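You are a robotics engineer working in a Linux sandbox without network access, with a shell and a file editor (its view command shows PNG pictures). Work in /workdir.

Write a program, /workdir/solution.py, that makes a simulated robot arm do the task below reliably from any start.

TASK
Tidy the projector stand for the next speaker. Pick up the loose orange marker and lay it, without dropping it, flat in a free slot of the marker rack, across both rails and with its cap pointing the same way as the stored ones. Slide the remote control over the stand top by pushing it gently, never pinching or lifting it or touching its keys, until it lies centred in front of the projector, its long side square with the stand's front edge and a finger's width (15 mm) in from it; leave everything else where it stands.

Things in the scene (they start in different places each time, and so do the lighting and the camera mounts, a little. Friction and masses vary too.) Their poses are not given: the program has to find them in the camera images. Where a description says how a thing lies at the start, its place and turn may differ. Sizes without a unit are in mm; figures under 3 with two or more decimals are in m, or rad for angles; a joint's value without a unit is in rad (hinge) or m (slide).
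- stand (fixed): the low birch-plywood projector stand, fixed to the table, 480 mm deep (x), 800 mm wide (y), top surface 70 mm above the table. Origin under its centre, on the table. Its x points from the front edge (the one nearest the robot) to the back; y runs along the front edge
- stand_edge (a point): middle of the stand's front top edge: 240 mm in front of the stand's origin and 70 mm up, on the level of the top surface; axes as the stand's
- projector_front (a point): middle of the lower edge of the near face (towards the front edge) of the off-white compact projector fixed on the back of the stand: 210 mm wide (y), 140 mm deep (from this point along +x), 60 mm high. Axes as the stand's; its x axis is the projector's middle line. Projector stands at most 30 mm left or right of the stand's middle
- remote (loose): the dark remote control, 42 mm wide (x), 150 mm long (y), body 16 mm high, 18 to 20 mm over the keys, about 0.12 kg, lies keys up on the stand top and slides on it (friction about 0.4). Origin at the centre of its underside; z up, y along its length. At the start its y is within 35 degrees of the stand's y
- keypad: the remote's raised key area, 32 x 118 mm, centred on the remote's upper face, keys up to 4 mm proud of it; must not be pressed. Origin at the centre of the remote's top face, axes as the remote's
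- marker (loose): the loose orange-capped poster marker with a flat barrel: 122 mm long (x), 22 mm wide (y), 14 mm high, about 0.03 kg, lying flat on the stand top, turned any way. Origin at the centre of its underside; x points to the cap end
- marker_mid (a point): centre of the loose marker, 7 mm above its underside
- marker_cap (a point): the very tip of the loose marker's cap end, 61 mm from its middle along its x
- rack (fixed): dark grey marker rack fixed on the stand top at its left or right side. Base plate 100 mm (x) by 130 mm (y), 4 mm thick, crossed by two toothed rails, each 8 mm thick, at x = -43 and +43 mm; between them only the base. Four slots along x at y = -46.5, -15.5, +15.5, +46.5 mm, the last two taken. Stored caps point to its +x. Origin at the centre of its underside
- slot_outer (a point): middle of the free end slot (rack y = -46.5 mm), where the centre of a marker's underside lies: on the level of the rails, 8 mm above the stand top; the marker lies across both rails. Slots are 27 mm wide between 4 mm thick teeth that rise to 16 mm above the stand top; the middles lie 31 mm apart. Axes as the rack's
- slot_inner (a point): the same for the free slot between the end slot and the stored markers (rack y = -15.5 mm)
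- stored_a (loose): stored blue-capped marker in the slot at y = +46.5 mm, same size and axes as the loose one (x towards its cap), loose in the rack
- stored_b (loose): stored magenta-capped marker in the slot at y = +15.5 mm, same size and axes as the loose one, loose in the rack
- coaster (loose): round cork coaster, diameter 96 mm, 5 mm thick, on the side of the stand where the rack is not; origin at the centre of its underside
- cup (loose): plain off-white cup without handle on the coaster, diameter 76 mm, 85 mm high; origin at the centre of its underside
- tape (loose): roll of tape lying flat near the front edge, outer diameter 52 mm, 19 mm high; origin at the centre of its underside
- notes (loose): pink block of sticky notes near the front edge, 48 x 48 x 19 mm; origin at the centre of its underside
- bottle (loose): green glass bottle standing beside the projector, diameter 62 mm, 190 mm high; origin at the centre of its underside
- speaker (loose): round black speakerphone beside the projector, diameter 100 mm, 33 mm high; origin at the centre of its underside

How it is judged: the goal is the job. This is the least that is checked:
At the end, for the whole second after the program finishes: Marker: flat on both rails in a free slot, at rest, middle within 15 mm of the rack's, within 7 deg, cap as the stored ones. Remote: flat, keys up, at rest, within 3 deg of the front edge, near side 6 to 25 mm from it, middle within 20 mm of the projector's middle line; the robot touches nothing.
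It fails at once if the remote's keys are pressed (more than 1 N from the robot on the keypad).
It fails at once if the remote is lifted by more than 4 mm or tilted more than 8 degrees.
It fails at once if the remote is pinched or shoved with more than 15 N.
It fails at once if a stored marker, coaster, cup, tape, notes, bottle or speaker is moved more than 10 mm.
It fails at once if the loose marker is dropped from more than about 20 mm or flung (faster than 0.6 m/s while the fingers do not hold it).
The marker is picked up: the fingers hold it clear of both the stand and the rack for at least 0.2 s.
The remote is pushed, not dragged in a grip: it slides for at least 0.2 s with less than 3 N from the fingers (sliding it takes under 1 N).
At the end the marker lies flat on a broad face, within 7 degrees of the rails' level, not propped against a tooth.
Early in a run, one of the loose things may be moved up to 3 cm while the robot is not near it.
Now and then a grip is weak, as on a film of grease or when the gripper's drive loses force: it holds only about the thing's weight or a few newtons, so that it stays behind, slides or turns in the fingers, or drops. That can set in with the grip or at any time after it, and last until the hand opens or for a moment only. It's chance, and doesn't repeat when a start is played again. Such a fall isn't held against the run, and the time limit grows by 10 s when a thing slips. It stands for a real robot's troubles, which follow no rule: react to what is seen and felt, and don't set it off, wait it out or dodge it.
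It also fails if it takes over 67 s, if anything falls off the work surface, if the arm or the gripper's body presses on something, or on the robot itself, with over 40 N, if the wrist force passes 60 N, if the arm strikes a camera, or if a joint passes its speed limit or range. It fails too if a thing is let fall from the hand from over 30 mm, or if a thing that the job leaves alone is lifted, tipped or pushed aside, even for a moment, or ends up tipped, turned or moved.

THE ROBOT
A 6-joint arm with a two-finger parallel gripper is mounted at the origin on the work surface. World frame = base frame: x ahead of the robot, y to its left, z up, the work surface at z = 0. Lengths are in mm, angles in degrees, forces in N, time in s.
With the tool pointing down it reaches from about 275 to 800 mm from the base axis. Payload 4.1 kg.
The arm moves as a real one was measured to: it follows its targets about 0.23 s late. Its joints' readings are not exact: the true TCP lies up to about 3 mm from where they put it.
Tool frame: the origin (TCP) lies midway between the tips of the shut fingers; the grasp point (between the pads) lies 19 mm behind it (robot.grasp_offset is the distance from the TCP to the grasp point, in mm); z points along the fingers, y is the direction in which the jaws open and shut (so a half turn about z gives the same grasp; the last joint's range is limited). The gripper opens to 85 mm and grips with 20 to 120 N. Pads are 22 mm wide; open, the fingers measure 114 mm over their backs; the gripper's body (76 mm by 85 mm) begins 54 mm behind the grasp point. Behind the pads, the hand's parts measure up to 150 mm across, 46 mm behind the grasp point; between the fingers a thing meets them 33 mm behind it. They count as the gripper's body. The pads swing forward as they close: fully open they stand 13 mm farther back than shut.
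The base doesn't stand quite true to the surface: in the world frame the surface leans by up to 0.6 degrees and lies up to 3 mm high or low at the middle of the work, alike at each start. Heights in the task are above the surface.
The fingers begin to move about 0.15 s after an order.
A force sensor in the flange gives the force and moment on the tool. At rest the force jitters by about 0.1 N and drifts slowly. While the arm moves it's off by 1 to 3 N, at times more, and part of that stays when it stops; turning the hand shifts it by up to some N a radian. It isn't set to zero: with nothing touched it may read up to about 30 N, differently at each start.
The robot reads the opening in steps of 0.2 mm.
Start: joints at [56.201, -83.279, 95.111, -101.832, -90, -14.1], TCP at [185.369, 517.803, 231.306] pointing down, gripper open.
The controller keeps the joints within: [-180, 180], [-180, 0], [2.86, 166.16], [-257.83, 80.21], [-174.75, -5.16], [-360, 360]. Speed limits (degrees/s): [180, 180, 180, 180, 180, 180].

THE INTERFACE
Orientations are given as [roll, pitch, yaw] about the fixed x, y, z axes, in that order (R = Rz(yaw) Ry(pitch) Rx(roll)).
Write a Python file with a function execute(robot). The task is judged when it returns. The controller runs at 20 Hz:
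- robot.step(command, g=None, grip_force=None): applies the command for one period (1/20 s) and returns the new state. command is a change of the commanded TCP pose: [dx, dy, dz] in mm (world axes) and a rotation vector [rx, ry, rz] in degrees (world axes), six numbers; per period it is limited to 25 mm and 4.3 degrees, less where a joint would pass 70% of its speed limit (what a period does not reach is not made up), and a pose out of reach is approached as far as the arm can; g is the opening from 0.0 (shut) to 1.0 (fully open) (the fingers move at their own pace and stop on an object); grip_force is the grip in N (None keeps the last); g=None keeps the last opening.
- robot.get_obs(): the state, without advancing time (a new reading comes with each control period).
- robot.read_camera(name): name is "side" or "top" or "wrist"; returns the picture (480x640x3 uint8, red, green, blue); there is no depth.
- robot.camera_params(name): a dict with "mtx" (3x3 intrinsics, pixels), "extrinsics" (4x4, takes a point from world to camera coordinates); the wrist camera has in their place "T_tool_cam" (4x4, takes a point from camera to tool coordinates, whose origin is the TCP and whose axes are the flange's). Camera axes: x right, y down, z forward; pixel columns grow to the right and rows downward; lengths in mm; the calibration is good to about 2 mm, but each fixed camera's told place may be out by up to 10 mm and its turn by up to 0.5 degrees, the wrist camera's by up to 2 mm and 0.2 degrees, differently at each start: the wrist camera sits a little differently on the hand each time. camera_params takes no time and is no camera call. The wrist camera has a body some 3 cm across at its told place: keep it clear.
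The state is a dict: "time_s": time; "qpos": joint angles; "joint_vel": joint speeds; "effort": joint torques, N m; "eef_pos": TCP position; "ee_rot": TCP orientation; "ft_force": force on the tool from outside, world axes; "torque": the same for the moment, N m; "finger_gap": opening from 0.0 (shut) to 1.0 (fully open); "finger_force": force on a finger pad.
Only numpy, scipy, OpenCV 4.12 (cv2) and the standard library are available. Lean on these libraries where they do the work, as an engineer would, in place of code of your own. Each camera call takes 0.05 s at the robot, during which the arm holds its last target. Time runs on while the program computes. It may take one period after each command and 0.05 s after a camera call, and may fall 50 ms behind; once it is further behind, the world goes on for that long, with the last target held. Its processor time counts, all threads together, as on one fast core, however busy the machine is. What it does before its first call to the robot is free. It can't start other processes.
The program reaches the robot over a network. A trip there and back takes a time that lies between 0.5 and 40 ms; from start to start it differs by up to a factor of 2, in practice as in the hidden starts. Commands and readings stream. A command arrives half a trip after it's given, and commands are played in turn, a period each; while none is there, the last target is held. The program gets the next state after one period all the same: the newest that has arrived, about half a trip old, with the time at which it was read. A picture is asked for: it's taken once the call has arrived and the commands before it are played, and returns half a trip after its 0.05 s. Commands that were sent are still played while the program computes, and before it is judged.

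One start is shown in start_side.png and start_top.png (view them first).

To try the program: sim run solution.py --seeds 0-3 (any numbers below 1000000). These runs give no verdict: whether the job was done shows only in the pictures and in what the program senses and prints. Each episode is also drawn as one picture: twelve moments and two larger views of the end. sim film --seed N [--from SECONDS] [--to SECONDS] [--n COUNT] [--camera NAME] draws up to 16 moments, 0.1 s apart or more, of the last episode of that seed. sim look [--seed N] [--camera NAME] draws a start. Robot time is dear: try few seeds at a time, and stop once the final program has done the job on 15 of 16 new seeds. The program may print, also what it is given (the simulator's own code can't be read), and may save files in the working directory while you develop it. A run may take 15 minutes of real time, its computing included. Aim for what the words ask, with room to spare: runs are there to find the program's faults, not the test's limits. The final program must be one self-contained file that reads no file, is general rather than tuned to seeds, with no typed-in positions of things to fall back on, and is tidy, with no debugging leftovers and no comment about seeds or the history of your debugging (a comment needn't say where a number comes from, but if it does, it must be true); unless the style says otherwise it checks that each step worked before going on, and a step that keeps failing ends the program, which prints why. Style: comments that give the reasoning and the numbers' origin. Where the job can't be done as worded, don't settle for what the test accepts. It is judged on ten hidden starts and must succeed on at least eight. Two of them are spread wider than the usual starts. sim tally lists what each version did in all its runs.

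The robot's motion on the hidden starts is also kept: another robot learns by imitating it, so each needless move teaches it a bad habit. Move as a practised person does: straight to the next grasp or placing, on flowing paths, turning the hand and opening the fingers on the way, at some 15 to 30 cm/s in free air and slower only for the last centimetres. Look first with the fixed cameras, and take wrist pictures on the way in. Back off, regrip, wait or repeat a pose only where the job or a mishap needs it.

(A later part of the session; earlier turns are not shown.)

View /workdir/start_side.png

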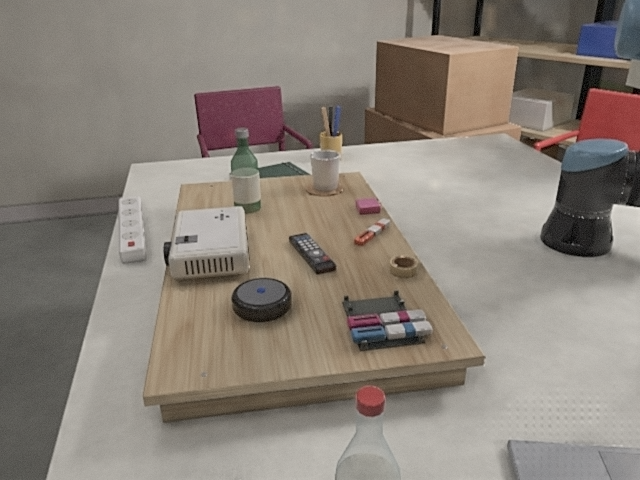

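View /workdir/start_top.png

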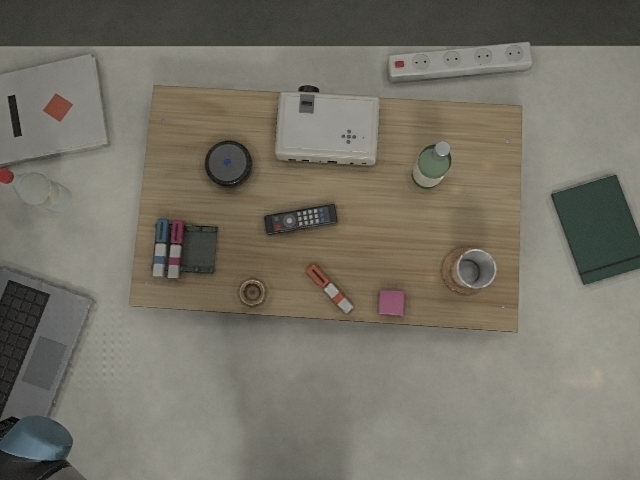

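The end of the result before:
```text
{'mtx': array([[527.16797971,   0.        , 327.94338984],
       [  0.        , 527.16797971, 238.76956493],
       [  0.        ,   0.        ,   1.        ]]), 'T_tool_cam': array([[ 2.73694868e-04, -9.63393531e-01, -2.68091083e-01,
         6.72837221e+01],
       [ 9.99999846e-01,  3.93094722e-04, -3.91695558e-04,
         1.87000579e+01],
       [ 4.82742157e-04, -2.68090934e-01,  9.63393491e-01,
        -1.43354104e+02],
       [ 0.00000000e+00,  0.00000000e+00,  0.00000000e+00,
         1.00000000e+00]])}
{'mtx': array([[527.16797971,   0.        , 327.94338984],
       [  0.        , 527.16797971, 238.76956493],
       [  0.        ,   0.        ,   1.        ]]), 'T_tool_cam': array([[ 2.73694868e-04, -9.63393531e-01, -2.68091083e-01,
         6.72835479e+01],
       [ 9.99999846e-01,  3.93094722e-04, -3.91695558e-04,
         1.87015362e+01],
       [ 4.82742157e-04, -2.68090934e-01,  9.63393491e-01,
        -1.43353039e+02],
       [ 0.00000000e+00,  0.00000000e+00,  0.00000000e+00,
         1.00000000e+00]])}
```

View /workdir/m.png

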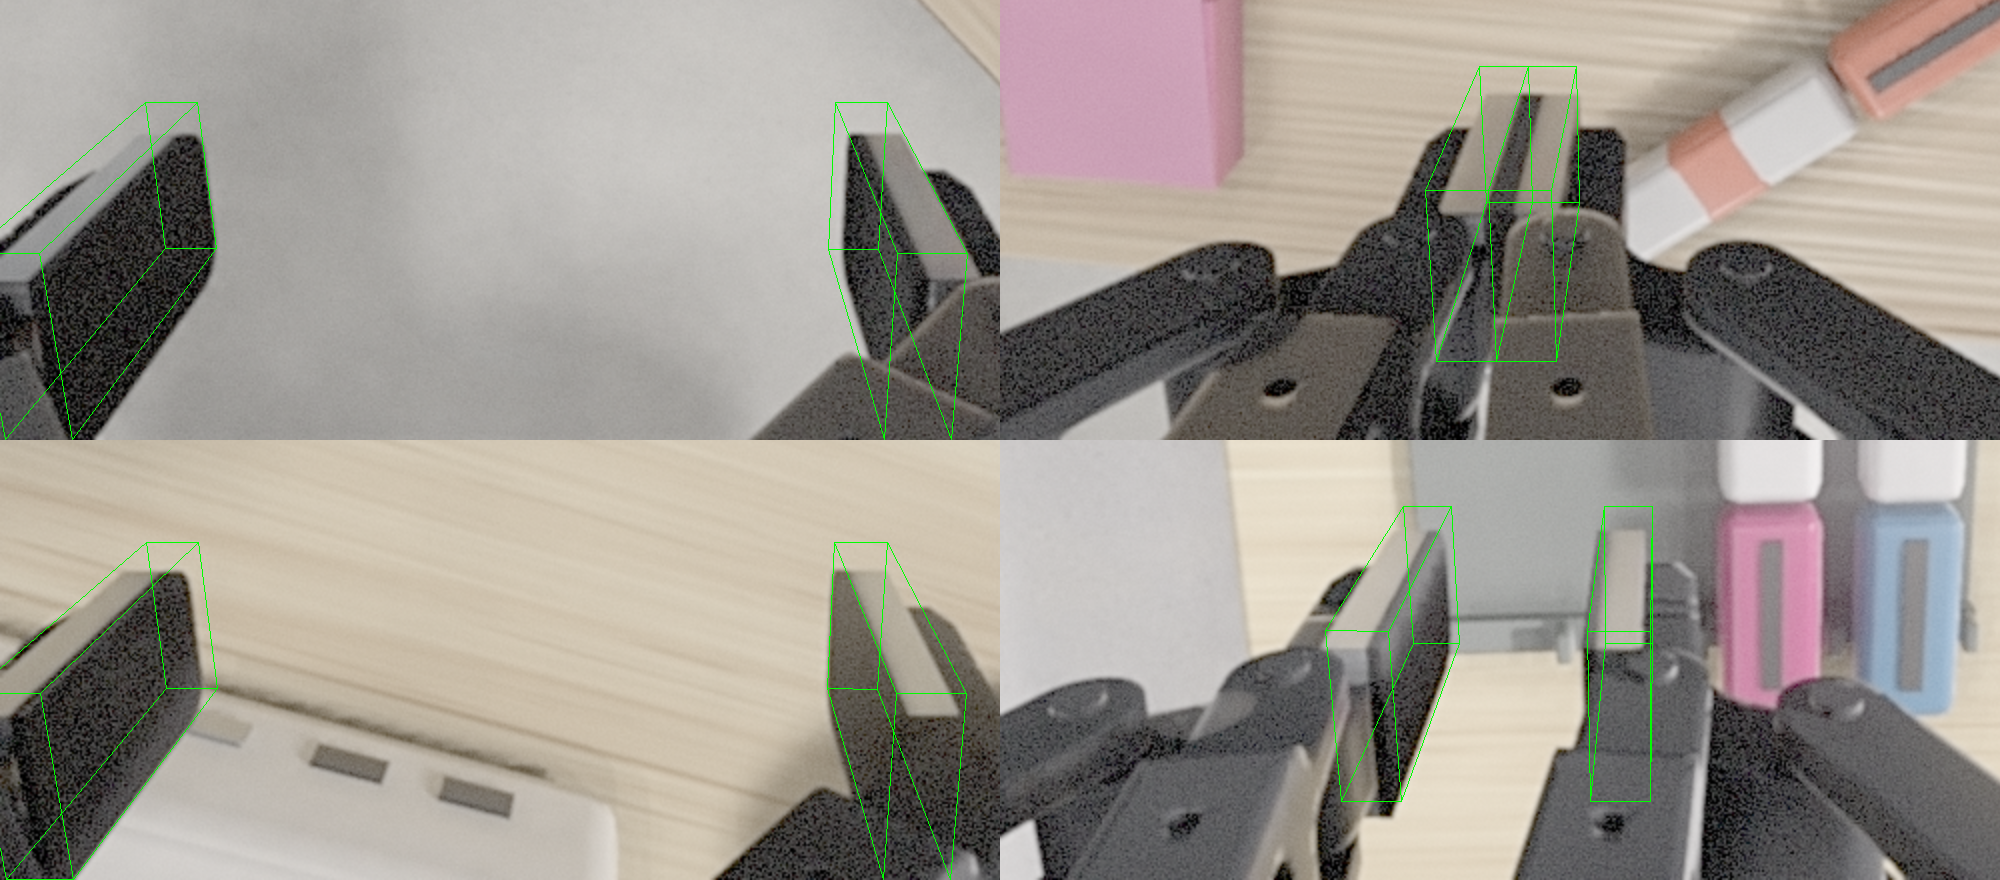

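```bash
cd /workdir; for s in $(seq 0 19); do f=$(sim look --seed $s --camera wrist | awk '{print $2}'); cp $f L/wr_$s.png; done; python3 -c "
import cv2,numpy as np
o=[]
for s in range(20):
    im=cv2.imread(f'L/wr_{s}.png'); g=cv2.GaussianBlur(cv2.cvtColor(im,cv2.COLOR_BGR2GRAY),(0,0),.7).astype(float)
    r=g[350:370].mean(0); d=np.gradient(r); a=80+d[80:140].argmax(); b=390+d[390:450].argmin()
    t=300+np.gradient(g[300:350,b+3:b+7].mean(1)).argmin(); t2=300+np.gradient(g[300:350,a-14:a-9].mean(1)).argmin()
    print(s,a,b,b-a,t,t2); o.append(im[280:,:520])
cv2.imwrite('m.png',np.vstack([np.hstack(o[k:k+4]) for k in range(0,20,4)]))"
```

View /workdir/m.png

```text
0 105 421 316 326 327
1 98 414 316 324 325
2 105 420 315 327 326
3 102 419 317 323 323
4 106 418 312 317 318
5 107 420 313 316 315
6 103 422 319 324 324
7 101 417 316 322 323
8 101 416 315 324 323
9 106 422 316 322 322
10 101 413 312 324 324
11 107 421 314 326 326
12 101 419 318 321 321
13 106 423 317 323 323
14 105 421 316 325 325
15 95 413 318 322 322
16 101 418 317 327 327
17 100 418 318 319 319
18 102 421 319 328 327
19 100 415 315 323 323
```

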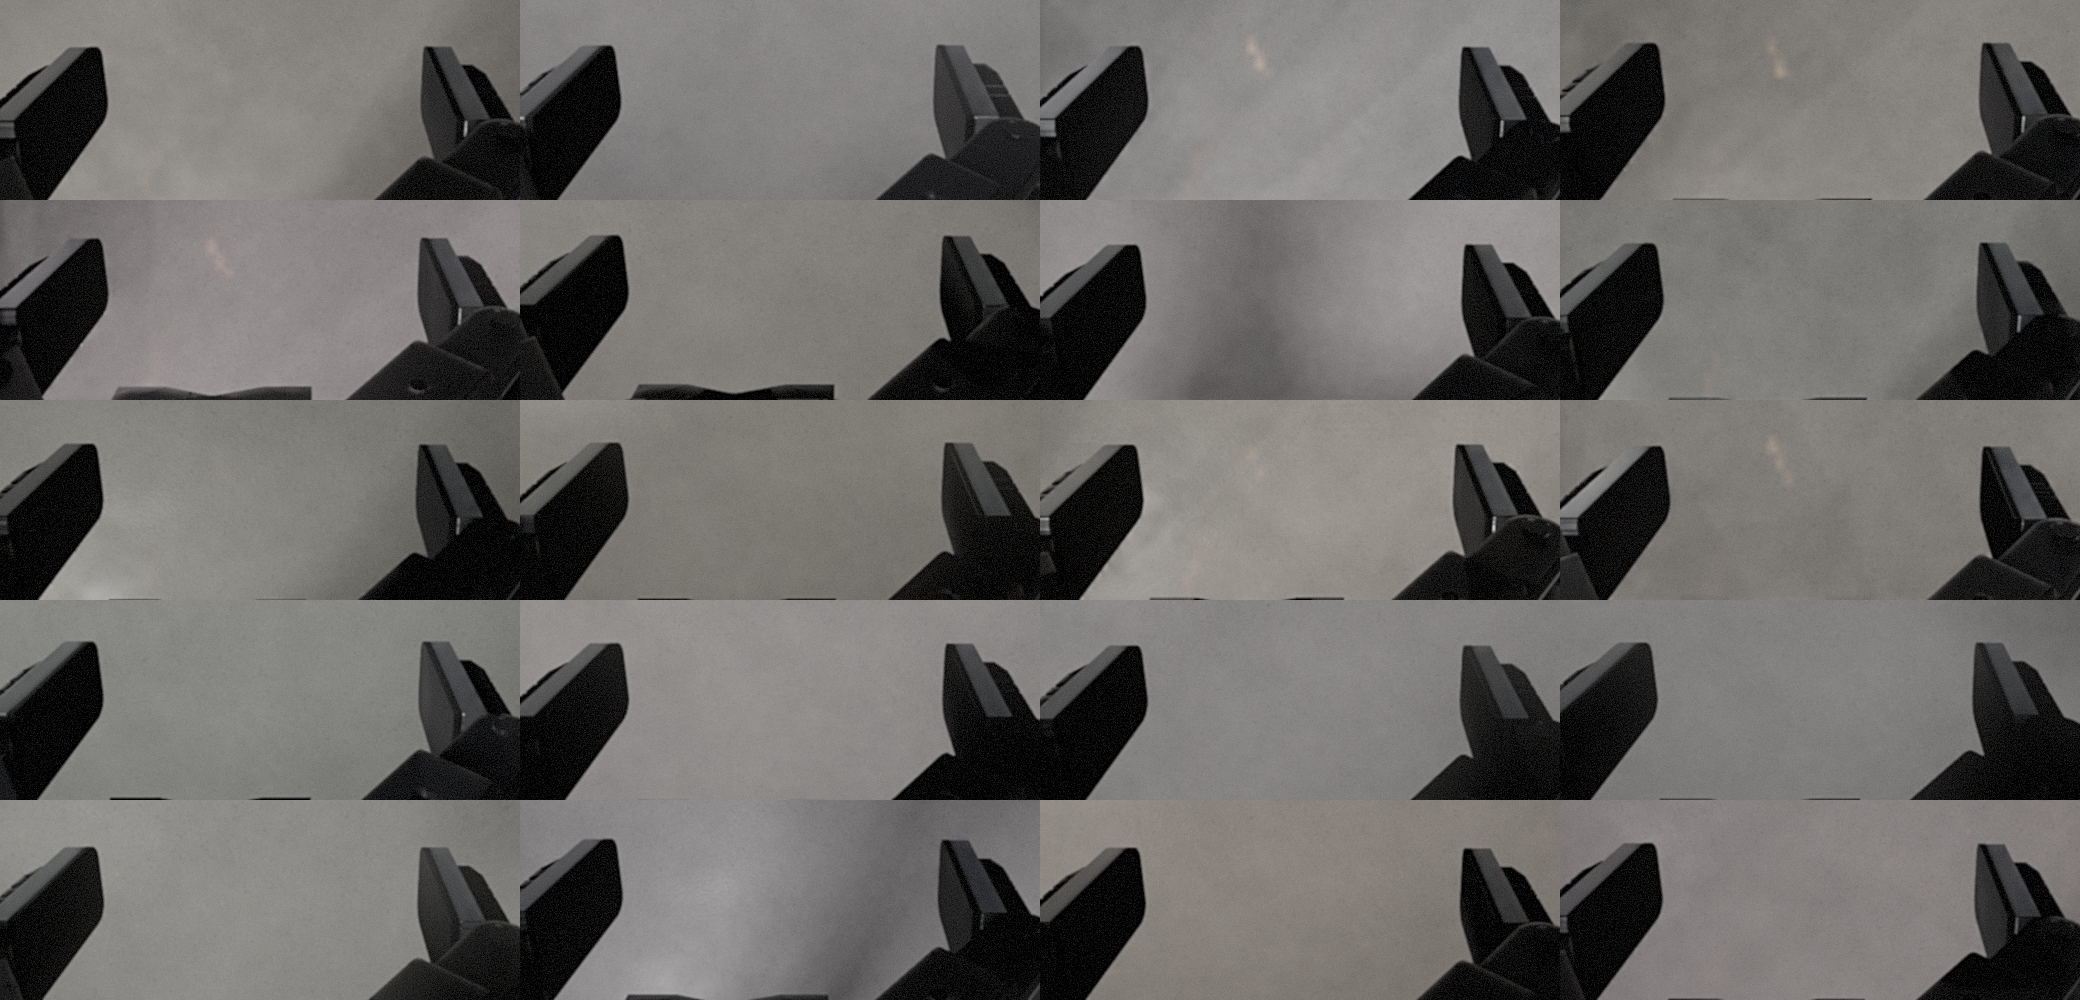

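```bash
cd /workdir; cat > solution.py <<'E'
"""Tidy the projector stand: lay the marker in the rack, then push the remote to the front edge.

The top camera gives the layout to about 15 mm. Wrist pictures taken on the way in refine each
target to about 1 mm while the hand keeps moving. The hand always points down, so a pose is
[x, y, z, yaw]; lengths are in mm and angles in degrees. Sizes come from the task description
unless a comment says that they were measured.
"""
import itertools
from collections import deque

import cv2
import numpy as np
from scipy.optimize import least_squares
from scipy.spatial.transform import Rotation

cv2.setNumThreads(1)  # processor time counts over all threads, so more threads gain nothing

PERIOD = 0.05
STAND_TOP = 70.0
FULL_OPENING = 85.0
PICTURE_AGE = 0.057   # s from exposure to the state read after the call, measured on moving passes


class Failure(Exception):
    """A step that cannot be completed; the message says why."""


# ---------------------------------------------------------------------------------- geometry

def rz(angle):
    c, s = np.cos(np.radians(angle)), np.sin(np.radians(angle))
    return np.array([[c, -s, 0], [s, c, 0], [0, 0, 1]])


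def wrap(angle):
    return (angle + 180) % 360 - 180


def ramp(value, low, high):
    return np.clip((value - low) / (high - low), 0, 1)


def to_world(frame, points):
    return np.asarray(points, float) @ rz(frame[3]).T + frame[:3]


def compose(frame, pose):
    """The world pose of `pose`, which is given in `frame`."""
    return np.r_[to_world(frame, pose[:3]), frame[3] + pose[3]]


def relative(frame, pose):
    """The world pose `pose` as seen from `frame`."""
    return np.r_[(pose[:3] - frame[:3]) @ rz(frame[3]), wrap(pose[3] - frame[3])]


def invert(pose):
    return relative(pose, np.zeros(4))


def rect(x0, x1, y0, y1):
    return np.array([[x0, y0], [x1, y0], [x1, y1], [x0, y1]], float)


def disc(radius):
    angles = np.linspace(0, 2 * np.pi, 16, endpoint=False)
    return radius * np.c_[np.cos(angles), np.sin(angles)]


def box(x0, x1, y0, y1, z0, z1, rounding=0.0):
    """Points whose convex hull is a box with rounded edges."""
    signs = np.array(list(itertools.product((-1, 1), repeat=3)), float)
    core = np.where(signs < 0, [x0, y0, z0], [x1, y1, z1]) - rounding * signs
    if not rounding:
        return core
    fan = np.array([v for v in itertools.product((0, 0.5, 1), repeat=3) if max(v) == 1])
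    fan /= np.linalg.norm(fan, axis=1, keepdims=True)
    return (core[:, None] + rounding * signs[:, None] * fan).reshape(-1, 3)


def pad_retreat(opening):
    """How far the fingertips stand behind the TCP: they swing on an arc, 13 mm back when open.
    The 57 mm link, upright at a 10 mm opening, is a model that matches those 13 mm roughly."""
    return 57 - np.sqrt(57 ** 2 - (opening / 2 - 5) ** 2)


# ------------------------------------------------------------------------------------ models

class Model:
    """What a thing looks like, in its own frame.

    paint:  (colour, polygon, weight) patches seen from above at `height`, for the coarse search
    parts:  convex solids whose outline is fitted; `rises` names the maps that rise outwards
    lines:  (from, to, map) edges that are no outline; the map rises to their right, seen from above
    covers: solids that may hide the outline and are not themselves fitted
    """

    def __init__(self, height, paint=(), parts=(), rises=("wood",), lines=(), covers=()):
        self.height, self.paint, self.parts = height, paint, parts
        self.rises, self.lines, self.covers = rises, lines, covers


# The cap's length, the orange band's place and all roundings were measured in wrist pictures.
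BAND = (-31.0, -13.0)
MARKER = Model(
    10,
    paint=[("orange", rect(14, 61, -11, 11), 2), ("orange", rect(*BAND, -11, 11), 1.5),
           ("grey", rect(-61, BAND[0], -11, 11), 1), ("grey", rect(BAND[1], 14, -11, 11), 1),
           ("wood", rect(-61, 61, 15, 22), 0.5), ("wood", rect(-61, 61, -22, -15), 0.5)],
    parts=[box(-61, 61, -11, 11, 0, 14, 3)],
    rises=("wood", "not orange", "dark"),
    lines=[([BAND[0], 7, 14], [BAND[0], -7, 14], "not orange"),
           ([BAND[1], -7, 14], [BAND[1], 7, 14], "not orange")])
REMOTE = Model(
    10,
    paint=[("grey", rect(-21, 21, -75, 75), 4),
           ("wood", rect(-31, -24, -75, 75), 1), ("wood", rect(24, 31, -75, 75), 1),
           ("wood", rect(-21, 21, 78, 85), 0.5), ("wood", rect(-21, 21, -85, -78), 0.5)],
    parts=[box(-21, 21, -75, 75, 0, 16, 3)])
RACK = Model(
    10,
    paint=[("grey", rect(-50, 50, -65, 0), 3), ("wood", rect(-50, 50, -76, -68), 1),
           ("wood", rect(53, 61, -65, 0), 0.5), ("wood", rect(-61, -53, -65, 0), 0.5),
           ("pink", rect(14, 61, 4.5, 26.5), 1), ("blue", rect(14, 61, 35.5, 57.5), 1)],
    parts=[box(-50, 50, -65, 65, 0, 4, 1)]
    + [box(x - 4, x + 4, -64, 64, 4, 8) for x in (-43, 43)]
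    + [box(x - 4, x + 4, y - 2, y + 2, 4, 16, 1) for x in (-43, 43) for y in (-62, 62)],
    covers=[box(-66, 66, y - 12, y + 12, 8, 22, 3) for y in (15.5, 46.5)])
PROJECTOR = Model(
    50,
    paint=[("grey", rect(0, 140, -105, 105), 3), ("wood", rect(-25, -15, -105, 105), 1),
           ("wood", rect(0, 120, 108, 118), 1), ("wood", rect(0, 120, -118, -108), 1)],
    parts=[box(0, 140, -105, 105, 0, 60, 8)])
NOTES = Model(15, paint=[("pink", disc(24), 1)])
TAPE = Model(12, paint=[("tan", disc(24), 2), ("tan", disc(44), -1)])
# The stand's frame is at the middle of its front top edge.
STAND_CORNERS = [[0, 400, 0], [0, -400, 0], [480, -400, 0], [480, 400, 0]]
STAND = Model(0, lines=[(STAND_CORNERS[i - 1], STAND_CORNERS[i], "not wood") for i in range(4)])
FRONT_EDGE = Model(0, lines=[([0, 110, 0], [0, -110, 0], "not wood")])


# ------------------------------------------------------------------------------------ vision

class View:
    """One picture, its camera, and soft (0..1) maps of the colours that matter."""

    def __init__(self, image, intrinsics, world_to_camera):
        self.projection = intrinsics @ world_to_camera[:3]
        self.blind = np.zeros(image.shape[:2], np.uint8)
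        self.hand = np.zeros(4)       # pose and velocity of the hand, for wrist pictures
        self.velocity = np.zeros(4)
        self.luma = cv2.cvtColor(image, cv2.COLOR_RGB2GRAY).astype(np.float32)
        # Log colour ratios ignore shadows, and taking them relative to the plywood cancels the
        # light's tint. Measured (red, yellow): plywood (0.11, 0.21), grey things (0.01, 0.05),
        # orange (0.5, 0.2), pink and magenta (0.5, below 0), blue (below -0.2, below 0).
        r, g, b = cv2.split(cv2.log(cv2.GaussianBlur(image.astype(np.float32), (0, 0), 0.8) + 8))
        red, yellow = r - g, g - b
        some_red, some_yellow = red[::4, ::4], yellow[::4, ::4]
        ply = (some_red + some_yellow > 0.18) & (some_red < 0.25) & (some_yellow > 0.08)
        if not ply.any():
            raise Failure("a camera sees nothing of the stand")
        ply_red, ply_yellow = float(np.median(some_red[ply])), float(np.median(some_yellow[ply]))
        warm = ramp((red + yellow) / (ply_red + ply_yellow), 0.35, 0.85)
        hot = ramp(red - ply_red, 0.08, 0.22)
        cold = ramp(-red, 0.08, 0.2)
        yellowish = ramp(yellow, 0, 0.5 * ply_yellow)
        wood, orange = warm * (1 - hot) * yellowish, hot * yellowish
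        self.maps = {
            "wood": wood, "not wood": 1 - wood, "orange": orange, "not orange": 1 - orange,
            "pink": hot - orange, "blue": cold * (1 - yellowish),
            "grey": (1 - warm) * (1 - hot) * (1 - cold),
            "tan": wood * ramp(yellow - ply_yellow, 0.01, 0.06),
            "dark": -0.35 * (r + g + b)}

    def project(self, points):
        q = points @ self.projection[:, :3].T + self.projection[:, 3]
        return (q[:, :2] / q[:, 2:]).astype(np.float32)

    def homography(self, frame):
        """Takes (x, y) in the level plane through `frame` to pixels."""
        axes = rz(frame[3])
        return self.projection @ np.vstack([np.c_[axes[:, :2], frame[:3]], [0, 0, 1]])

    def cover(self, mask, frame, solid):
        outline = cv2.convexHull(self.project(to_world(frame, solid)))
        cv2.fillConvexPoly(mask, np.int32(outline), 1)


def search(view, model, frame, reach, turns, cell):
    """Match the model's paint within +-reach (x, y) of `frame`; returns (score 0..1, pose)."""
    radius = int(max(np.hypot(*patch.T).max() for _, patch, _ in model.paint) / cell) + 2
    nx, ny = (int(r / cell) + radius for r in reach)
    grid = [[cell, 0, -nx * cell], [0, cell, -ny * cell], [0, 0, 1]]
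    warp = view.homography(frame + [0, 0, model.height, 0]) @ grid
    flat = {colour: cv2.warpPerspective(view.maps[colour], warp, (2 * nx + 1, 2 * ny + 1),
                                        flags=cv2.INTER_LINEAR | cv2.WARP_INVERSE_MAP)
            for colour, _, _ in model.paint}
    total = sum(weight for _, _, weight in model.paint)
    found = []
    for turn in turns:
        template = {colour: np.zeros((2 * radius + 1,) * 2, np.float32) for colour in flat}
        for colour, patch, weight in model.paint:
            mask = np.zeros_like(template[colour])
            corners = patch @ rz(turn)[:2, :2].T / cell + radius
            cv2.fillConvexPoly(mask, np.int32(corners * 16), 1, shift=4)
            template[colour] += mask * (weight / total / mask.sum())
        scores = sum(cv2.matchTemplate(flat[c], template[c], cv2.TM_CCORR) for c in flat)
        _, score, _, (i, j) = cv2.minMaxLoc(scores)
        offset = [(i + radius - nx) * cell, (j + radius - ny) * cell, 0, turn]
        found.append((score, compose(frame, offset)))
    return max(found, key=lambda entry: entry[0])


def expected_edges(view, model, pose):
    """Yield (model points, outward pixel normal, maps, is outline) for each straight edge."""
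    def sample(a, b):
        ends = view.project(to_world(pose, [a, b]))
        along = ends[1] - ends[0]
        length = np.hypot(*along)
        count = min(int(length / 4), 50)  # every 4 pixels: closer samples share their noise
        points = a + np.outer((np.arange(count) + 0.5) / max(count, 1), np.subtract(b, a))
        return points, np.array([along[1], -along[0]]) / max(length, 1)

    pixels = [view.project(to_world(pose, part)) for part in model.parts]
    hulls = [cv2.convexHull(p, returnPoints=False)[:, 0] for p in pixels]
    outlines = [p[hull] for p, hull in zip(pixels, hulls)]
    for part, hull, outline in zip(model.parts, hulls, outlines):
        lengths = np.hypot(*(outline - np.roll(outline, 1, axis=0)).T)
        for i in np.flatnonzero(lengths >= 8):
            points, normal = sample(part[hull[i - 1]], part[hull[i]])
            free = [all(other is outline or cv2.pointPolygonTest(other, tuple(p), False) < 0
                        for other in outlines) for p in view.project(to_world(pose, points))]
            yield points[free], normal, model.rises, True
    for a, b, colour in model.lines:
        points, normal = sample(a, b)
        yield points, -normal, (colour,), False


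def measure_edges(view, model, pose, reach):
    """Find the model's edges within `reach` pixels of where `pose` puts them.

    Each row holds a model point (3), the world plane of sight in which it was seen (4), whether
    it is on an outline (1), and how fast the hand's motion shifts that plane (1).
    """
    blind = view.blind.copy()
    for solid in model.covers:
        view.cover(blind, pose, solid)
    steps = np.arange(-reach - 6, reach + 7, dtype=np.float32)
    step_kernel = np.float32([[-1] * 5 + [0] + [1] * 5]) / 5
    rows = [np.zeros((0, 9))]
    for points, normal, colours, is_outline in expected_edges(view, model, pose):
        if not len(points):
            continue
        world = to_world(pose, points)
        pixels = view.project(world)
        grid = np.float32(pixels[:, None] + steps[:, None] * normal)

        def profile(image, border=0):
            return cv2.remap(image, grid, None, cv2.INTER_LINEAR, borderValue=border)

        # Colour says which edge is meant, but the cameras blur it over several pixels;
        # the brightness step next to it says exactly where the edge is.
        shades = np.array([profile(view.maps[colour]) for colour in colours])
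        rise = np.max([cv2.filter2D(s, -1, step_kernel).clip(max=0.7 if c == "dark" else 1)
                       for s, c in zip(shades, colours)], axis=0)[:, 6:-6]
        row, rough = np.arange(len(points)), rise.argmax(axis=1) + 6
        hidden = profile(blind, border=1)
        good = (rise.max(axis=1) > 0.45) & ~np.any([hidden[row, rough + d] for d in (-4, 0, 4)], 0)
        sharp = np.abs(np.gradient(profile(view.luma), axis=1))
        sharp += 8 * np.gradient(shades, axis=2).max(axis=0).clip(min=0)
        sharp *= np.exp(-0.5 * ((steps - steps[rough, None]) / 3) ** 2)
        peak = sharp.argmax(axis=1).clip(1, len(steps) - 2)
        a, b, c = (sharp[row, peak + d] for d in (-1, 0, 1))
        offset = steps[peak] + (0.5 * (a - c) / np.minimum(a - 2 * b + c, -1e-6)).clip(-1, 1)
        lines = np.c_[np.tile(normal, (len(points), 1)), -(pixels @ normal + offset)]
        planes = lines @ view.projection
        planes /= np.linalg.norm(planes[:, :3], axis=1, keepdims=True)
        spin = [0, 0, np.radians(view.velocity[3])]
        sweep = view.velocity[:3] + np.cross(spin, world - view.hand[:3])
        drift = (planes[:, :3] * sweep).sum(axis=1)
        rows.append(np.c_[points, planes, np.full(len(points), is_outline), drift][good])
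    return np.vstack(rows)


class Track:
    """A resting thing's pose, fitted to its edges in all the pictures it has been given."""

    def __init__(self, model, pose, height_doubt):
        self.model, self.pose, self.height = model, pose.copy(), pose[2]
        # Besides the pose, two small errors are fitted: outlines may look 0.3 mm fat or thin,
        # and PICTURE_AGE is off by some ms, depending on the network.
        self.doubt = np.array([30, 30, height_doubt, 30, 0.3, 0.005])
        self.rows = np.zeros((0, 9))

    @staticmethod
    def misfit(x, rows):
        distance = (to_world(x, rows[:, :3]) * rows[:, 3:6]).sum(axis=1) + rows[:, 6]
        return distance + x[4] * rows[:, 7] - x[5] * rows[:, 8]

    def add(self, view, start=None, reaches=(14, 5), tolerance=0.6):
        """Add a picture if at least 20 edge points, and most of them, agree with one pose."""
        x = np.r_[self.pose if start is None else start, 0, 0]
        prior = np.r_[x[:2], self.height, x[3:]]
        for reach in reaches:
            new = measure_edges(view, self.model, x[:4], reach)
            if len(new) < 20:
                return False
            rows = np.vstack([self.rows, new])

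            def cost(x):  # Cauchy loss on the edges only, so the prior keeps its full pull
                r = self.misfit(x, rows) / tolerance
                return np.r_[np.sign(r) * np.sqrt(np.log1p(r * r)), (x - prior) / self.doubt]

            x = least_squares(cost, x, method="lm", x_scale=self.doubt, ftol=1e-4, max_nfev=120).x
        if np.median(np.abs(self.misfit(x, new))) > tolerance:
            return False
        self.pose, self.rows = x[:4], rows
        return True

    def find(self, view, reach, turn):
        """Like `add`, but searches around first if the thing is new or no longer where it was."""
        if self.seen and self.add(view):
            return True
        score, pose = search(view, self.model, self.pose, (reach, reach),
                             range(-turn, turn + 1, 4), 2.5)
        earlier, self.rows = self.rows, self.rows[:0]
        # Things in full view score 0.65 to 0.9; the fingers may hide a part.
        if score > 0.5 and self.add(view, pose):
            return True
        self.rows = earlier
        return False

    @property
    def seen(self):
        return len(self.rows) > 0


class Layout:
    """The scene as the top camera sees it. `shift` takes its poses to where the wrist camera,
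    which guides the hand, would see them."""

    # What to look for: model, middle and half size of the area in the stand's frame, turns,
    # cell size, and the least score (well below the lowest seen for the real thing).
    SEARCHES = {
        "marker": (MARKER, (150, 0), (160, 400), range(0, 360, 12), 4, 0.5),
        "remote": (REMOTE, (150, 0), (140, 180), range(-54, 55, 6), 3, 0.62),
        "rack": (RACK, (130, 0), (100, 350), range(-36, 37, 6), 4, 0.55),
        "projector": (PROJECTOR, (320, 0), (50, 50), [0], 2, 0.7),
        "notes": (NOTES, (60, 0), (60, 200), [0], 3, 0.5),
        "tape": (TAPE, (60, 0), (60, 200), [0], 3, 0.2)}

    def __init__(self, view):
        wood = cv2.morphologyEx(np.uint8(view.maps["wood"] > 0.5), cv2.MORPH_OPEN, np.ones((3, 3)))
        contours, _ = cv2.findContours(wood, cv2.RETR_EXTERNAL, cv2.CHAIN_APPROX_NONE)
        to_plane = np.linalg.inv(view.homography(np.array([0, 0, STAND_TOP, 0])))
        outline = cv2.perspectiveTransform(np.float32(max(contours, key=cv2.contourArea)), to_plane)
        centre, _, angle = cv2.minAreaRect(outline)
        middle = np.array([*centre, STAND_TOP, (angle + 45) % 90 - 45])
        # With its height left free, the stand's known size corrects the camera's scale.
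        stand = Track(STAND, compose(middle, [-240, 0, 0, 0]), 15)
        if not stand.add(view, tolerance=1.5):
            raise Failure("the stand's outline was not found")
        self.stand = stand.pose
        self.shift = np.array([0, 0, STAND_TOP - self.stand[2], 0])

    def locate(self, view, name):
        """The named thing's pose in the top camera's terms, or None."""
        model, middle, reach, turns, cell, least = self.SEARCHES[name]
        score, pose = search(view, model, compose(self.stand, [*middle, 0, 0]), reach, turns, cell)
        if score < least:
            return None
        track = Track(model, pose, 0.1)
        if model.parts:
            track.add(view, reaches=(4, 3), tolerance=1.5)
        return track.pose

    def require(self, view, name):
        pose = self.locate(view, name)
        if pose is None:
            raise Failure(f"the top camera does not see the {name}")
        return pose


# --------------------------------------------------------------------------------------- arm

class Arm:
    """Smooth motion towards targets that may change at any moment, and the cameras."""

    SPEED, ACCELERATION = 280.0, 600.0
    MM_PER_DEGREE = 3.8  # caps turning at 74 deg/s, below the controller's 86
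    WEIGHTS = np.array([1, 1, 0, MM_PER_DEGREE])

    def __init__(self, robot):
        self.robot = robot
        self.cameras = {name: robot.camera_params(name) for name in ("top", "wrist")}
        self.state = robot.get_obs()
        self.history = deque([self.state], maxlen=12)
        self.command = self.pose_in(self.state)
        self.velocity = np.zeros(4)
        self.opening = FULL_OPENING

    @staticmethod
    def pose_in(state):
        return np.r_[state["eef_pos"], state["ee_rot"][2]]

    @property
    def pose(self):
        return self.pose_in(self.state)

    @property
    def gap(self):
        return self.state["finger_gap"] * FULL_OPENING

    @property
    def time(self):
        return self.state["time_s"]

    def step(self, change=(0, 0, 0, 0)):
        # 25 N is near the gripper's least and some 80 times the marker's weight.
        self.state = self.robot.step([*change[:3], 0, 0, change[3]],
                                     g=self.opening / FULL_OPENING, grip_force=25)
        self.history.append(self.state)
        self.command = self.command + change
        self.velocity = np.asarray(change, float) / PERIOD

    def error(self, target, start=None):
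        """The way to `target`, turning the shorter way unless the last joint would run out."""
        start = self.command if start is None else start
        error = target - start
        error[3] = wrap(error[3])
        if abs(start[3] + error[3]) > 290:
            error[3] -= 360 * np.sign(start[3])
        return error

    def distance(self, target):
        """What is left of the commanded way to `target`, sideways and turning."""
        return np.linalg.norm(self.error(target) * self.WEIGHTS)

    def arrived(self, target, within):
        """Whether the arm itself, which lags its commands, has come to `target`."""
        error = relative(target, self.pose)
        return np.linalg.norm(error[:3]) < within and abs(error[3]) < within / 2

    def braking_speed(self, distance):
        lost = self.ACCELERATION * PERIOD
        return min(np.sqrt(1.4 * self.ACCELERATION * distance + lost ** 2 / 4) - lost / 2,
                   distance / PERIOD)

    def steer(self, target, height=None, speed=SPEED, sink=150.0):
        """One period on the straight way to `target`, or to `height` above the same place."""
        error = self.error(target) * self.WEIGHTS
        distance = np.linalg.norm(error)
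        wish = error / max(distance, 1e-9) * min(speed, self.braking_speed(distance))
        now = self.velocity * self.WEIGHTS
        most = self.ACCELERATION * PERIOD
        level = now + (wish - now) * min(1, most / max(np.linalg.norm(wish - now), 1e-9))
        rise = (target[2] if height is None else height) - self.command[2]
        vertical = np.sign(rise) * min(self.braking_speed(abs(rise)), 180 if rise > 0 else sink)
        vertical = np.clip(vertical, self.velocity[2] - most, self.velocity[2] + most)
        self.step(PERIOD * np.array([*level[:2], vertical, level[3] / self.MM_PER_DEGREE]))

    def travel(self, target, clear, slope=0.5, top=np.inf):
        """One period of an arc that keeps above `clear`: up first, sideways as the height allows,
        and down along a funnel of the given slope that ends above `target`."""
        height = min(clear + slope * self.distance(target), top)
        freedom = ramp(self.command[2], clear - 18, clear - 4)
        self.steer(target, height, speed=self.SPEED * freedom ** 2)

    def halt(self):
        """Stop where the arm really is, taking back what it has not yet followed."""
        self.step(np.r_[(self.pose - self.command)[:3].clip(-14, 14), 0])
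        self.velocity = np.zeros(4)

    def force(self):
        return np.asarray(self.state["ft_force"], float)

    def recent_force(self):
        """The sensor's zero drifts as the arm moves, so contact is judged against this."""
        return np.median([state["ft_force"] for state in self.history], axis=0)

    def look_from_top(self):
        image = self.robot.read_camera("top")
        camera = self.cameras["top"]
        return View(image, np.array(camera["mtx"]), np.array(camera["extrinsics"]))

    def look(self):
        """A wrist picture, placed where the hand was when it was exposed."""
        image = self.robot.read_camera("wrist")
        self.state = self.robot.get_obs()
        self.history.append(self.state)
        times = [state["time_s"] for state in self.history]
        poses = np.array([self.pose_in(state) for state in self.history])
        poses[:, 3] = np.unwrap(poses[:, 3], period=360)
        before, hand, after = np.array(
            [np.interp(self.time - PICTURE_AGE + np.array([-0.02, 0, 0.02]), times, column)
             for column in poses.T]).T
        tool = np.eye(4)
        angles = [*self.history[-2]["ee_rot"][:2], hand[3]]
        tool[:3, :3] = Rotation.from_euler("xyz", angles, degrees=True).as_matrix()
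        tool[:3, 3] = hand[:3]
        camera = self.cameras["wrist"]
        view = View(image, np.array(camera["mtx"]), np.linalg.inv(tool @ camera["T_tool_cam"]))
        view.hand, view.velocity = hand, (after - before) / 0.04
        # Pad, finger and linkage hide a part of the picture; these boxes cover them in it.
        inner, back = self.gap / 2, pad_retreat(self.gap)
        for solid in (box(-14, 11, inner - 2, inner + 9, back - 1, back + 40),
                      box(-12, 9, inner + 5, inner + 17, back + 15, back + 50),
                      box(-20, 15, inner - 4, inner + 18, back + 42, 90),
                      box(-20, 18, inner + 10, 75, back + 42, 90),
                      box(-20, 20, 0, 40, 72, 90)):
            for side in (1, -1):
                view.cover(view.blind, hand, solid * [1, side, 1])
        return view


# ------------------------------------------------------------------------------------ marker

PICK_OPENING = 40.0     # 9 mm on either side of the barrel, yet slim beside neighbours
RELEASE_OPENING = 34.0
TIP_HEIGHT = 4.0        # fingertips above the marker's underside: covers the camera's height error
CARRY_HEIGHT = 42.0     # marker's underside above the stand; nothing on the way is over 23 mm high
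SLOT = np.array([0, -46.5, 8, 0])  # the end slot has no neighbour, so both fingers have room
TOUCH_FORCE = 4.0       # above the sensor's 1 to 3 N of error in motion


def grasp_pose(marker):
    """Grip at the middle, so the weight cannot turn the marker, with the camera over the barrel.
    At the rack the camera then faces the front edge, as it must for pushing the remote."""
    return compose(marker, [0, 0, TIP_HEIGHT, 180])


def descend(arm, target, slow_from, creep, threshold=TOUCH_FORCE):
    """Go down to `target`, creeping over the last `slow_from` mm. True if stopped by contact."""
    deadline = arm.time + 6
    while not arm.arrived(target, 0.7):
        left = max(arm.command[2] - target[2] - slow_from, 0)
        zero = arm.recent_force()
        arm.steer(target, sink=min(creep + 5 * left, 120))
        if arm.force()[2] - zero[2] > threshold:
            arm.halt()
            return True
        if arm.time > deadline:
            raise Failure("the arm does not reach its target")
    return False


def band_in(view):
    """Column, row and size in pixels of the held marker's orange band, or None."""
    window = np.zeros_like(view.blind)
    view.cover(window, view.hand, box(3, 50, -13, 13, -4, 10))
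    count, _, stats, centres = cv2.connectedComponentsWithStats(
        window & (view.maps["orange"] > 0.5))
    if count < 2:
        return None
    largest = 1 + stats[1:, cv2.CC_STAT_AREA].argmax()
    return np.r_[centres[largest], np.sqrt(stats[largest, cv2.CC_STAT_AREA])]


class MarkerJob:
    """Pick up the marker and lay it in the rack, starting over after a slip or a miss."""

    def __init__(self, arm, layout, view):
        self.arm, self.layout = arm, layout
        self.top_rack = layout.require(view, "rack")
        self.top_marker = layout.require(view, "marker")
        self.marker = self.top_marker + layout.shift
        self.surface = STAND_TOP
        self.home = None  # where the marker first lay: a place known to be free
        self.rack = self.held = self.band = None

    def run(self):
        for _ in range(4):
            problem = self.pick() or self.carry() or self.lay()
            if problem is None:
                return
            print(f"{self.arm.time:.1f} s: {problem}")
            self.find_again()
        raise Failure(f"the marker could not be racked: {problem}")

    def pick(self):
        arm = self.arm
        track = Track(MARKER, self.marker, 4 if self.home is None else 8)
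        arm.opening = PICK_OPENING
        pictures, misses, last = 0, 0, -1.0
        while True:
            target = grasp_pose(track.pose)
            distance = arm.distance(target)
            if pictures >= 2 and distance < 3:
                break
            # From 70 mm up both of the marker's ends are in view, and their distance gives
            # the height. Lower, the hand may go once it has seen them.
            clear = track.pose[2] + (40 if pictures else 70)
            arm.travel(target, clear, top=self.surface + 165)
            if distance < (12 if pictures else 45) and arm.time > last + 0.2:
                if track.find(arm.look(), 55, 24):
                    pictures += 1
                else:
                    misses += 1
                last = arm.time
                if misses > 4:
                    return "the wrist camera does not see the marker"
        self.marker = track.pose
        if self.home is None:
            self.home, self.surface = track.pose, track.pose[2]
            self.layout.shift = (track.pose - self.top_marker) * [1, 1, 1, 0]
        target[2] -= pad_retreat(PICK_OPENING) / 2
        if descend(arm, target, 4, 35, threshold=6):
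            if arm.pose[2] > target[2] + 8:
                return "a finger landed on something beside the marker"
            arm.step([0, 0, 3, 0])  # shutting swings the pads forward
        arm.opening = 0
        for count in range(20):
            before = arm.gap
            arm.step()
            if count > 3 and arm.gap < PICK_OPENING - 5 and abs(before - arm.gap) < 0.5:
                break
        if not 19 < arm.gap < 25:
            return f"the fingers shut to {arm.gap:.0f} mm, not on the marker's 22 mm width"
        # Marker and rack are both measured by the wrist camera, so its mounting error cancels.
        view = arm.look()
        centred = compose(view.hand, [relative(view.hand, track.pose)[0], 0, 0, 180])
        gripped = Track(MARKER, np.r_[centred[:2], track.pose[2], centred[3]], 0.3)
        self.band = band_in(view)
        if self.band is None or not gripped.add(view):
            return "the marker is not seen between the fingers"
        self.held = relative(view.hand, gripped.pose)
        return None

    def slip(self, view):
        """Pixels the band has moved since the grip: 4 per mm of sliding, 1 per 2 deg of tilt."""
        band = band_in(view)
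        return np.inf if band is None else np.abs(band - self.band).max()

    def hand_for(self, marker):
        return compose(marker, invert(self.held))

    def carry(self):
        arm = self.arm
        if self.rack is None:
            self.rack = Track(RACK, self.top_rack + self.layout.shift, 3)
        clear = self.surface + CARRY_HEIGHT - self.held[2]
        # The held marker hides the rack's nearest edge on arrival, so the rack is measured
        # while the hand is still these distances away.
        marks, misses, lifted = [60, 25, 2], 0, False
        while marks:
            target = self.hand_for(compose(self.rack.pose, SLOT))
            arm.travel(target, clear, slope=0.1, top=clear + 10)
            if arm.gap < 17:
                return "the marker slipped out of the fingers"
            near = arm.distance(target) < marks[0]
            if not near and (lifted or arm.pose[2] < clear - 25):
                continue
            lifted = True
            view = arm.look()
            slip = self.slip(view)
            if slip > 8:  # tilted this much, its low end could brush things on the way
                self.put_back()
                return "the marker shifted in the fingers"
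            if near:
                view.cover(view.blind, compose(view.hand, self.held), box(-63, 63, -12, 12, 0, 15))
                measured = self.rack.find(view, 30, 4)
                misses += not measured
                if measured or len(marks) > 1 or self.rack.seen:
                    marks.pop(0)
                if misses > 5:
                    self.put_back()
                    return "the wrist camera does not see the rack"
        self.layout.shift = (self.rack.pose - self.top_rack) * [1, 1, 1, 0]
        return None

    def put_back(self):
        """Set the marker down where it first lay, which levels it for a new grip."""
        arm = self.arm
        target = self.hand_for(self.home)
        while arm.distance(target) > 3 and arm.gap > 17:
            arm.travel(target, self.surface + CARRY_HEIGHT + 25, slope=0)
        if arm.gap > 17:
            descend(arm, target, 15, 25, threshold=8)
            self.release()

    def release(self):
        self.arm.opening = RELEASE_OPENING
        deadline = self.arm.time + 1
        while self.arm.gap < RELEASE_OPENING - 6 and self.arm.time < deadline:
            self.arm.step()

    def lay(self):
        arm = self.arm
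        slot = compose(self.rack.pose, SLOT)
        seated = self.hand_for(slot)
        # Feel for the rails down to 2.5 mm below where they were seen.
        touched = descend(arm, seated - [0, 0, 2.5, 0], 5, 10)
        if arm.gap < 17:
            self.marker = slot
        elif touched and arm.pose[2] > seated[2] + 5:  # the teeth stand 8 mm above the rails
            self.rack = None
            self.put_back()
            return "the marker met something above the rails"
        self.release()
        # Check on the way up, which leads on to the remote.
        above = arm.command + [0, 0, 60, 0]
        while arm.command[2] < above[2] - 25:
            arm.steer(above)
        laid = Track(MARKER, slot, 3)
        if not laid.add(arm.look()):
            return "the marker is not seen in the slot"
        self.marker = laid.pose
        off = relative(slot, laid.pose)
        # Between the teeth it has 2.5 mm of play each way, or 3.3 deg.
        if np.any(np.abs(off) > [10, 3.5, 4.5, 4]):
            return f"the marker lies off the slot by {off.round(1)}"
        return None

    def find_again(self):
        """Rise until the wrist camera sees the marker; failing that, clear the top camera's view."""
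        arm = self.arm
        self.release()
        above = np.r_[arm.command[:2], self.surface + 110, arm.command[3]]
        while not arm.arrived(above, 15):
            arm.steer(above)
        below = np.r_[to_world(arm.pose, [30, 0, 0])[:2], self.surface, 0]
        score, pose = search(arm.look(), MARKER, below, (130, 130), range(0, 360, 10), 4)
        if score < 0.5:
            # 130 mm in front of the stand the arm is out of the top camera's way.
            aside = compose(self.layout.stand, [-130, 0, 0, 0])
            aside[2:] = above[2] + 40, above[3]
            while not arm.arrived(aside, 15):
                arm.steer(aside)
            pose = self.layout.require(arm.look_from_top(), "marker") + self.layout.shift
        self.marker = pose


# ------------------------------------------------------------------------------------ remote

EDGE_GAP = 15.0
PUSH_SPEED = 90.0
CONTACT = 32.0      # hand to the remote's middle when touching: half a pad plus half the remote
STANDOFF = 9.0      # room between fingers and remote while coming down
PUSH_HEIGHT = 6.0   # fingertips above the stand: low on the 16 mm side, far from the keys
SKEW = 25.0
TURN_RATE = 0.7


def push_step(pose, length, lead):
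    """The remote's next pose on its way to the origin, in the goal's frame (it travels to -x).

    Two spread fingers carry the remote along like a flat blade as long as it moves within SKEW
    of square to them and turns by no more than TURN_RATE. The course aims at the middle line
    `lead` mm before the goal; the remote is turned only as far as that course needs.
    """
    x, y, _, yaw = pose
    course = np.clip(np.degrees(np.arctan2(y, max(x - lead, 15))), -60, 60)
    room = TURN_RATE * 0.7 * max(x - 20, 0)  # be square 20 mm before the goal
    wanted = np.clip(course - np.clip(course, -SKEW, SKEW), -room, room)
    yaw += np.clip(wanted - yaw, -TURN_RATE * length, TURN_RATE * length)
    course = np.radians(np.clip(course, yaw - SKEW, yaw + SKEW))
    return np.array([x - length * np.cos(course), y - length * np.sin(course), 0, yaw])


class RemoteJob:
    """Push the remote from behind with the sides of both open fingers."""

    def __init__(self, arm, layout, view):
        self.arm, self.layout = arm, layout
        projector = relative(layout.stand, layout.require(view, "projector"))
        self.top_goal = compose(layout.stand, [EDGE_GAP + 21, projector[1], 0, 0])
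        self.top_remote = layout.require(view, "remote")

    def run(self):
        arm, layout = self.arm, self.layout
        again = layout.locate(arm.look_from_top(), "remote")
        if again is not None:
            self.top_remote = again
        track = Track(REMOTE, self.top_remote + layout.shift, 3)
        arm.opening = FULL_OPENING
        pictures, last = 0, -1
        while True:
            target = compose(track.pose, [CONTACT + STANDOFF, 0, PUSH_HEIGHT - pad_retreat(85), 180])
            distance = arm.distance(target)
            if pictures >= 2 and distance < 3:
                break
            arm.travel(target, track.pose[2] + (30 if pictures else 50), top=track.pose[2] + 70)
            if distance < (10 if pictures else 35) and arm.time > last + 0.2:
                pictures += track.find(arm.look(), 40, 12)
                last = arm.time
        descend(arm, target, 3, 40, threshold=6)
        remote = track.pose
        goal = compose(remote, relative(self.top_remote, self.top_goal))
        offset = np.array([CONTACT, 0, remote[2] - arm.command[2], 180])
        gone, last = 0, arm.time
        while True:
            here = relative(goal, compose(arm.command, offset))
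            if here[0] < 0.05:
                break
            speed = min(30 + 4 * max(gone - STANDOFF - 2, 0), PUSH_SPEED, 12 + 3 * here[0])
            length = min(speed * PERIOD, here[0])
            if gone < STANDOFF:
                there = compose(here, [-length, 0, 0, 0])
            else:
                there = push_step(here, length, 50)
            there[2] = here[2]
            gone += length
            arm.step(arm.error(compose(compose(goal, there), invert(offset))))
            if arm.time > last + 0.4:
                view = arm.look()
                last = arm.time
                seen = Track(REMOTE, compose(view.hand, offset), 0.3)
                ok = seen.add(view, reaches=(30, 12, 5))
                now = relative(view.hand, seen.pose)
                edge = Track(FRONT_EDGE, compose(goal, [-EDGE_GAP - 21, 0, 0, 0]), 0.1)
                ok2 = edge.add(view, reaches=(25, 5))
                print(ok, now.round(1), relative(goal, seen.pose).round(1), ok2, relative(goal, edge.pose).round(1))
                if ok and gone > 30:
                    offset[1] = now[1]
                if ok2:
                    goal = compose(edge.pose, [EDGE_GAP + 21, relative(edge.pose, goal)[1], 0, 0])
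        for _ in range(8):
            arm.step()
        view = arm.look()
        seen = Track(REMOTE, compose(view.hand, offset), 0.3)
        print(seen.add(view), relative(view.hand, seen.pose).round(1), relative(goal, seen.pose).round(1))
        away = compose(arm.command, [-12, 0, 70, 0])
        while not arm.arrived(away, 3):
            arm.steer(away)
        view = arm.look_from_top()


def execute(robot):
    arm = Arm(robot)
    try:
        view = arm.look_from_top()
        layout = Layout(view)
        marker_job, remote_job = MarkerJob(arm, layout, view), RemoteJob(arm, layout, view)
        marker_job.run()
        remote_job.run()
    except Failure as failure:
        print(f"Stopped at {arm.time:.1f} s: {failure}")
E
cat > t4.py <<'E'
from solution import *
import pickle,time
np.set_printoptions(precision=2,suppress=True,linewidth=200)
D=pickle.load(open('d/p2_1.pkl','rb')); S=D['S']; out=[]
class Fake:
    def camera_params(s,n): return D['P'][n]
    def get_obs(s): return s.q.pop(0)
    def read_camera(s,n): return s.im
def mk(im,a,o):
    r=Fake(); r.q=[a,o]; r.im=im; return Arm(r).look()
J={}
for i,(im,a,o) in enumerate(D['w']):
    if i==15: continue
    T,k=(MARKER,'marker') if i<12 else (RACK,'rack') if i<16 else (REMOTE,'remote')
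    t=time.time(); v=mk(im,a,o); t1=time.time()
    tr=Track(T,S[k][1],4); ok=tr.find(v,55,24); t2=time.time()
    j=J.setdefault(k,Track(T,S[k][1],4)); j.find(v,55,24)
    r=tr.misfit(np.r_[tr.pose,0,0],tr.rows); R=tr.rows
    ex=''
    if k=='marker': ex=np.array([np.median(r[m]) if m.any() else np.nan for m in ((R[:,7]==0)&(R[:,0]<-22),(R[:,7]==0)&(R[:,0]>-22),R[:,0]<-59,R[:,0]>59,(R[:,7]==1)&(R[:,0]>-58)&(R[:,0]<-33),(R[:,7]==1)&(R[:,0]>16)&(R[:,0]<58))])
    print(i,ok,tr.pose,len(r),'%.2f'%np.median(abs(r)),j.pose,ex,np.array([t1-t,t2-t1,time.time()-t2])*1e3)
    q=im[...,::-1].copy(); q[v.blind>0,0]+=60
    for e in v.project(to_world(tr.pose,tr.rows[:,:3])): cv2.circle(q,tuple(np.int32(e+.5)),1,(0,255,0),-1)
    out.append(q)
w=[out[i] for i in (0,1,12,14,15,16)]
cv2.imwrite('m.png',np.vstack([np.hstack(w[k:k+3]) for k in (0,3)]))
E
python3 t4.py
cat > t5.py <<'E'
from solution import *
import pickle,time
np.set_printoptions(precision=0,suppress=True,linewidth=200)
D=pickle.load(open('d/probe_0.pkl','rb')); P=D['P']['top']
for i in range(48):
    im=np.ascontiguousarray(cv2.imread(f'L/top_{i}.png')[...,::-1]); t=time.time()
    v=View(im,P['mtx'],P['extrinsics'])
    try: L=Layout(v)
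    except Failure as e: print(i,e); continue
    s=''
    for n,(model, middle, reach, turns, cell, least) in L.SEARCHES.items():
        sc,p=search(v, model, compose(L.stand, [*middle, 0, 0]), reach, turns, cell); s+=' %s %.2f %s'%(n[:3],sc,relative(L.stand,L.locate(v,n) if sc>=least else p)[[0,1,3]])
    print(i,'%.2f'%(time.time()-t),L.stand,s)
E
python3 t5.py
```

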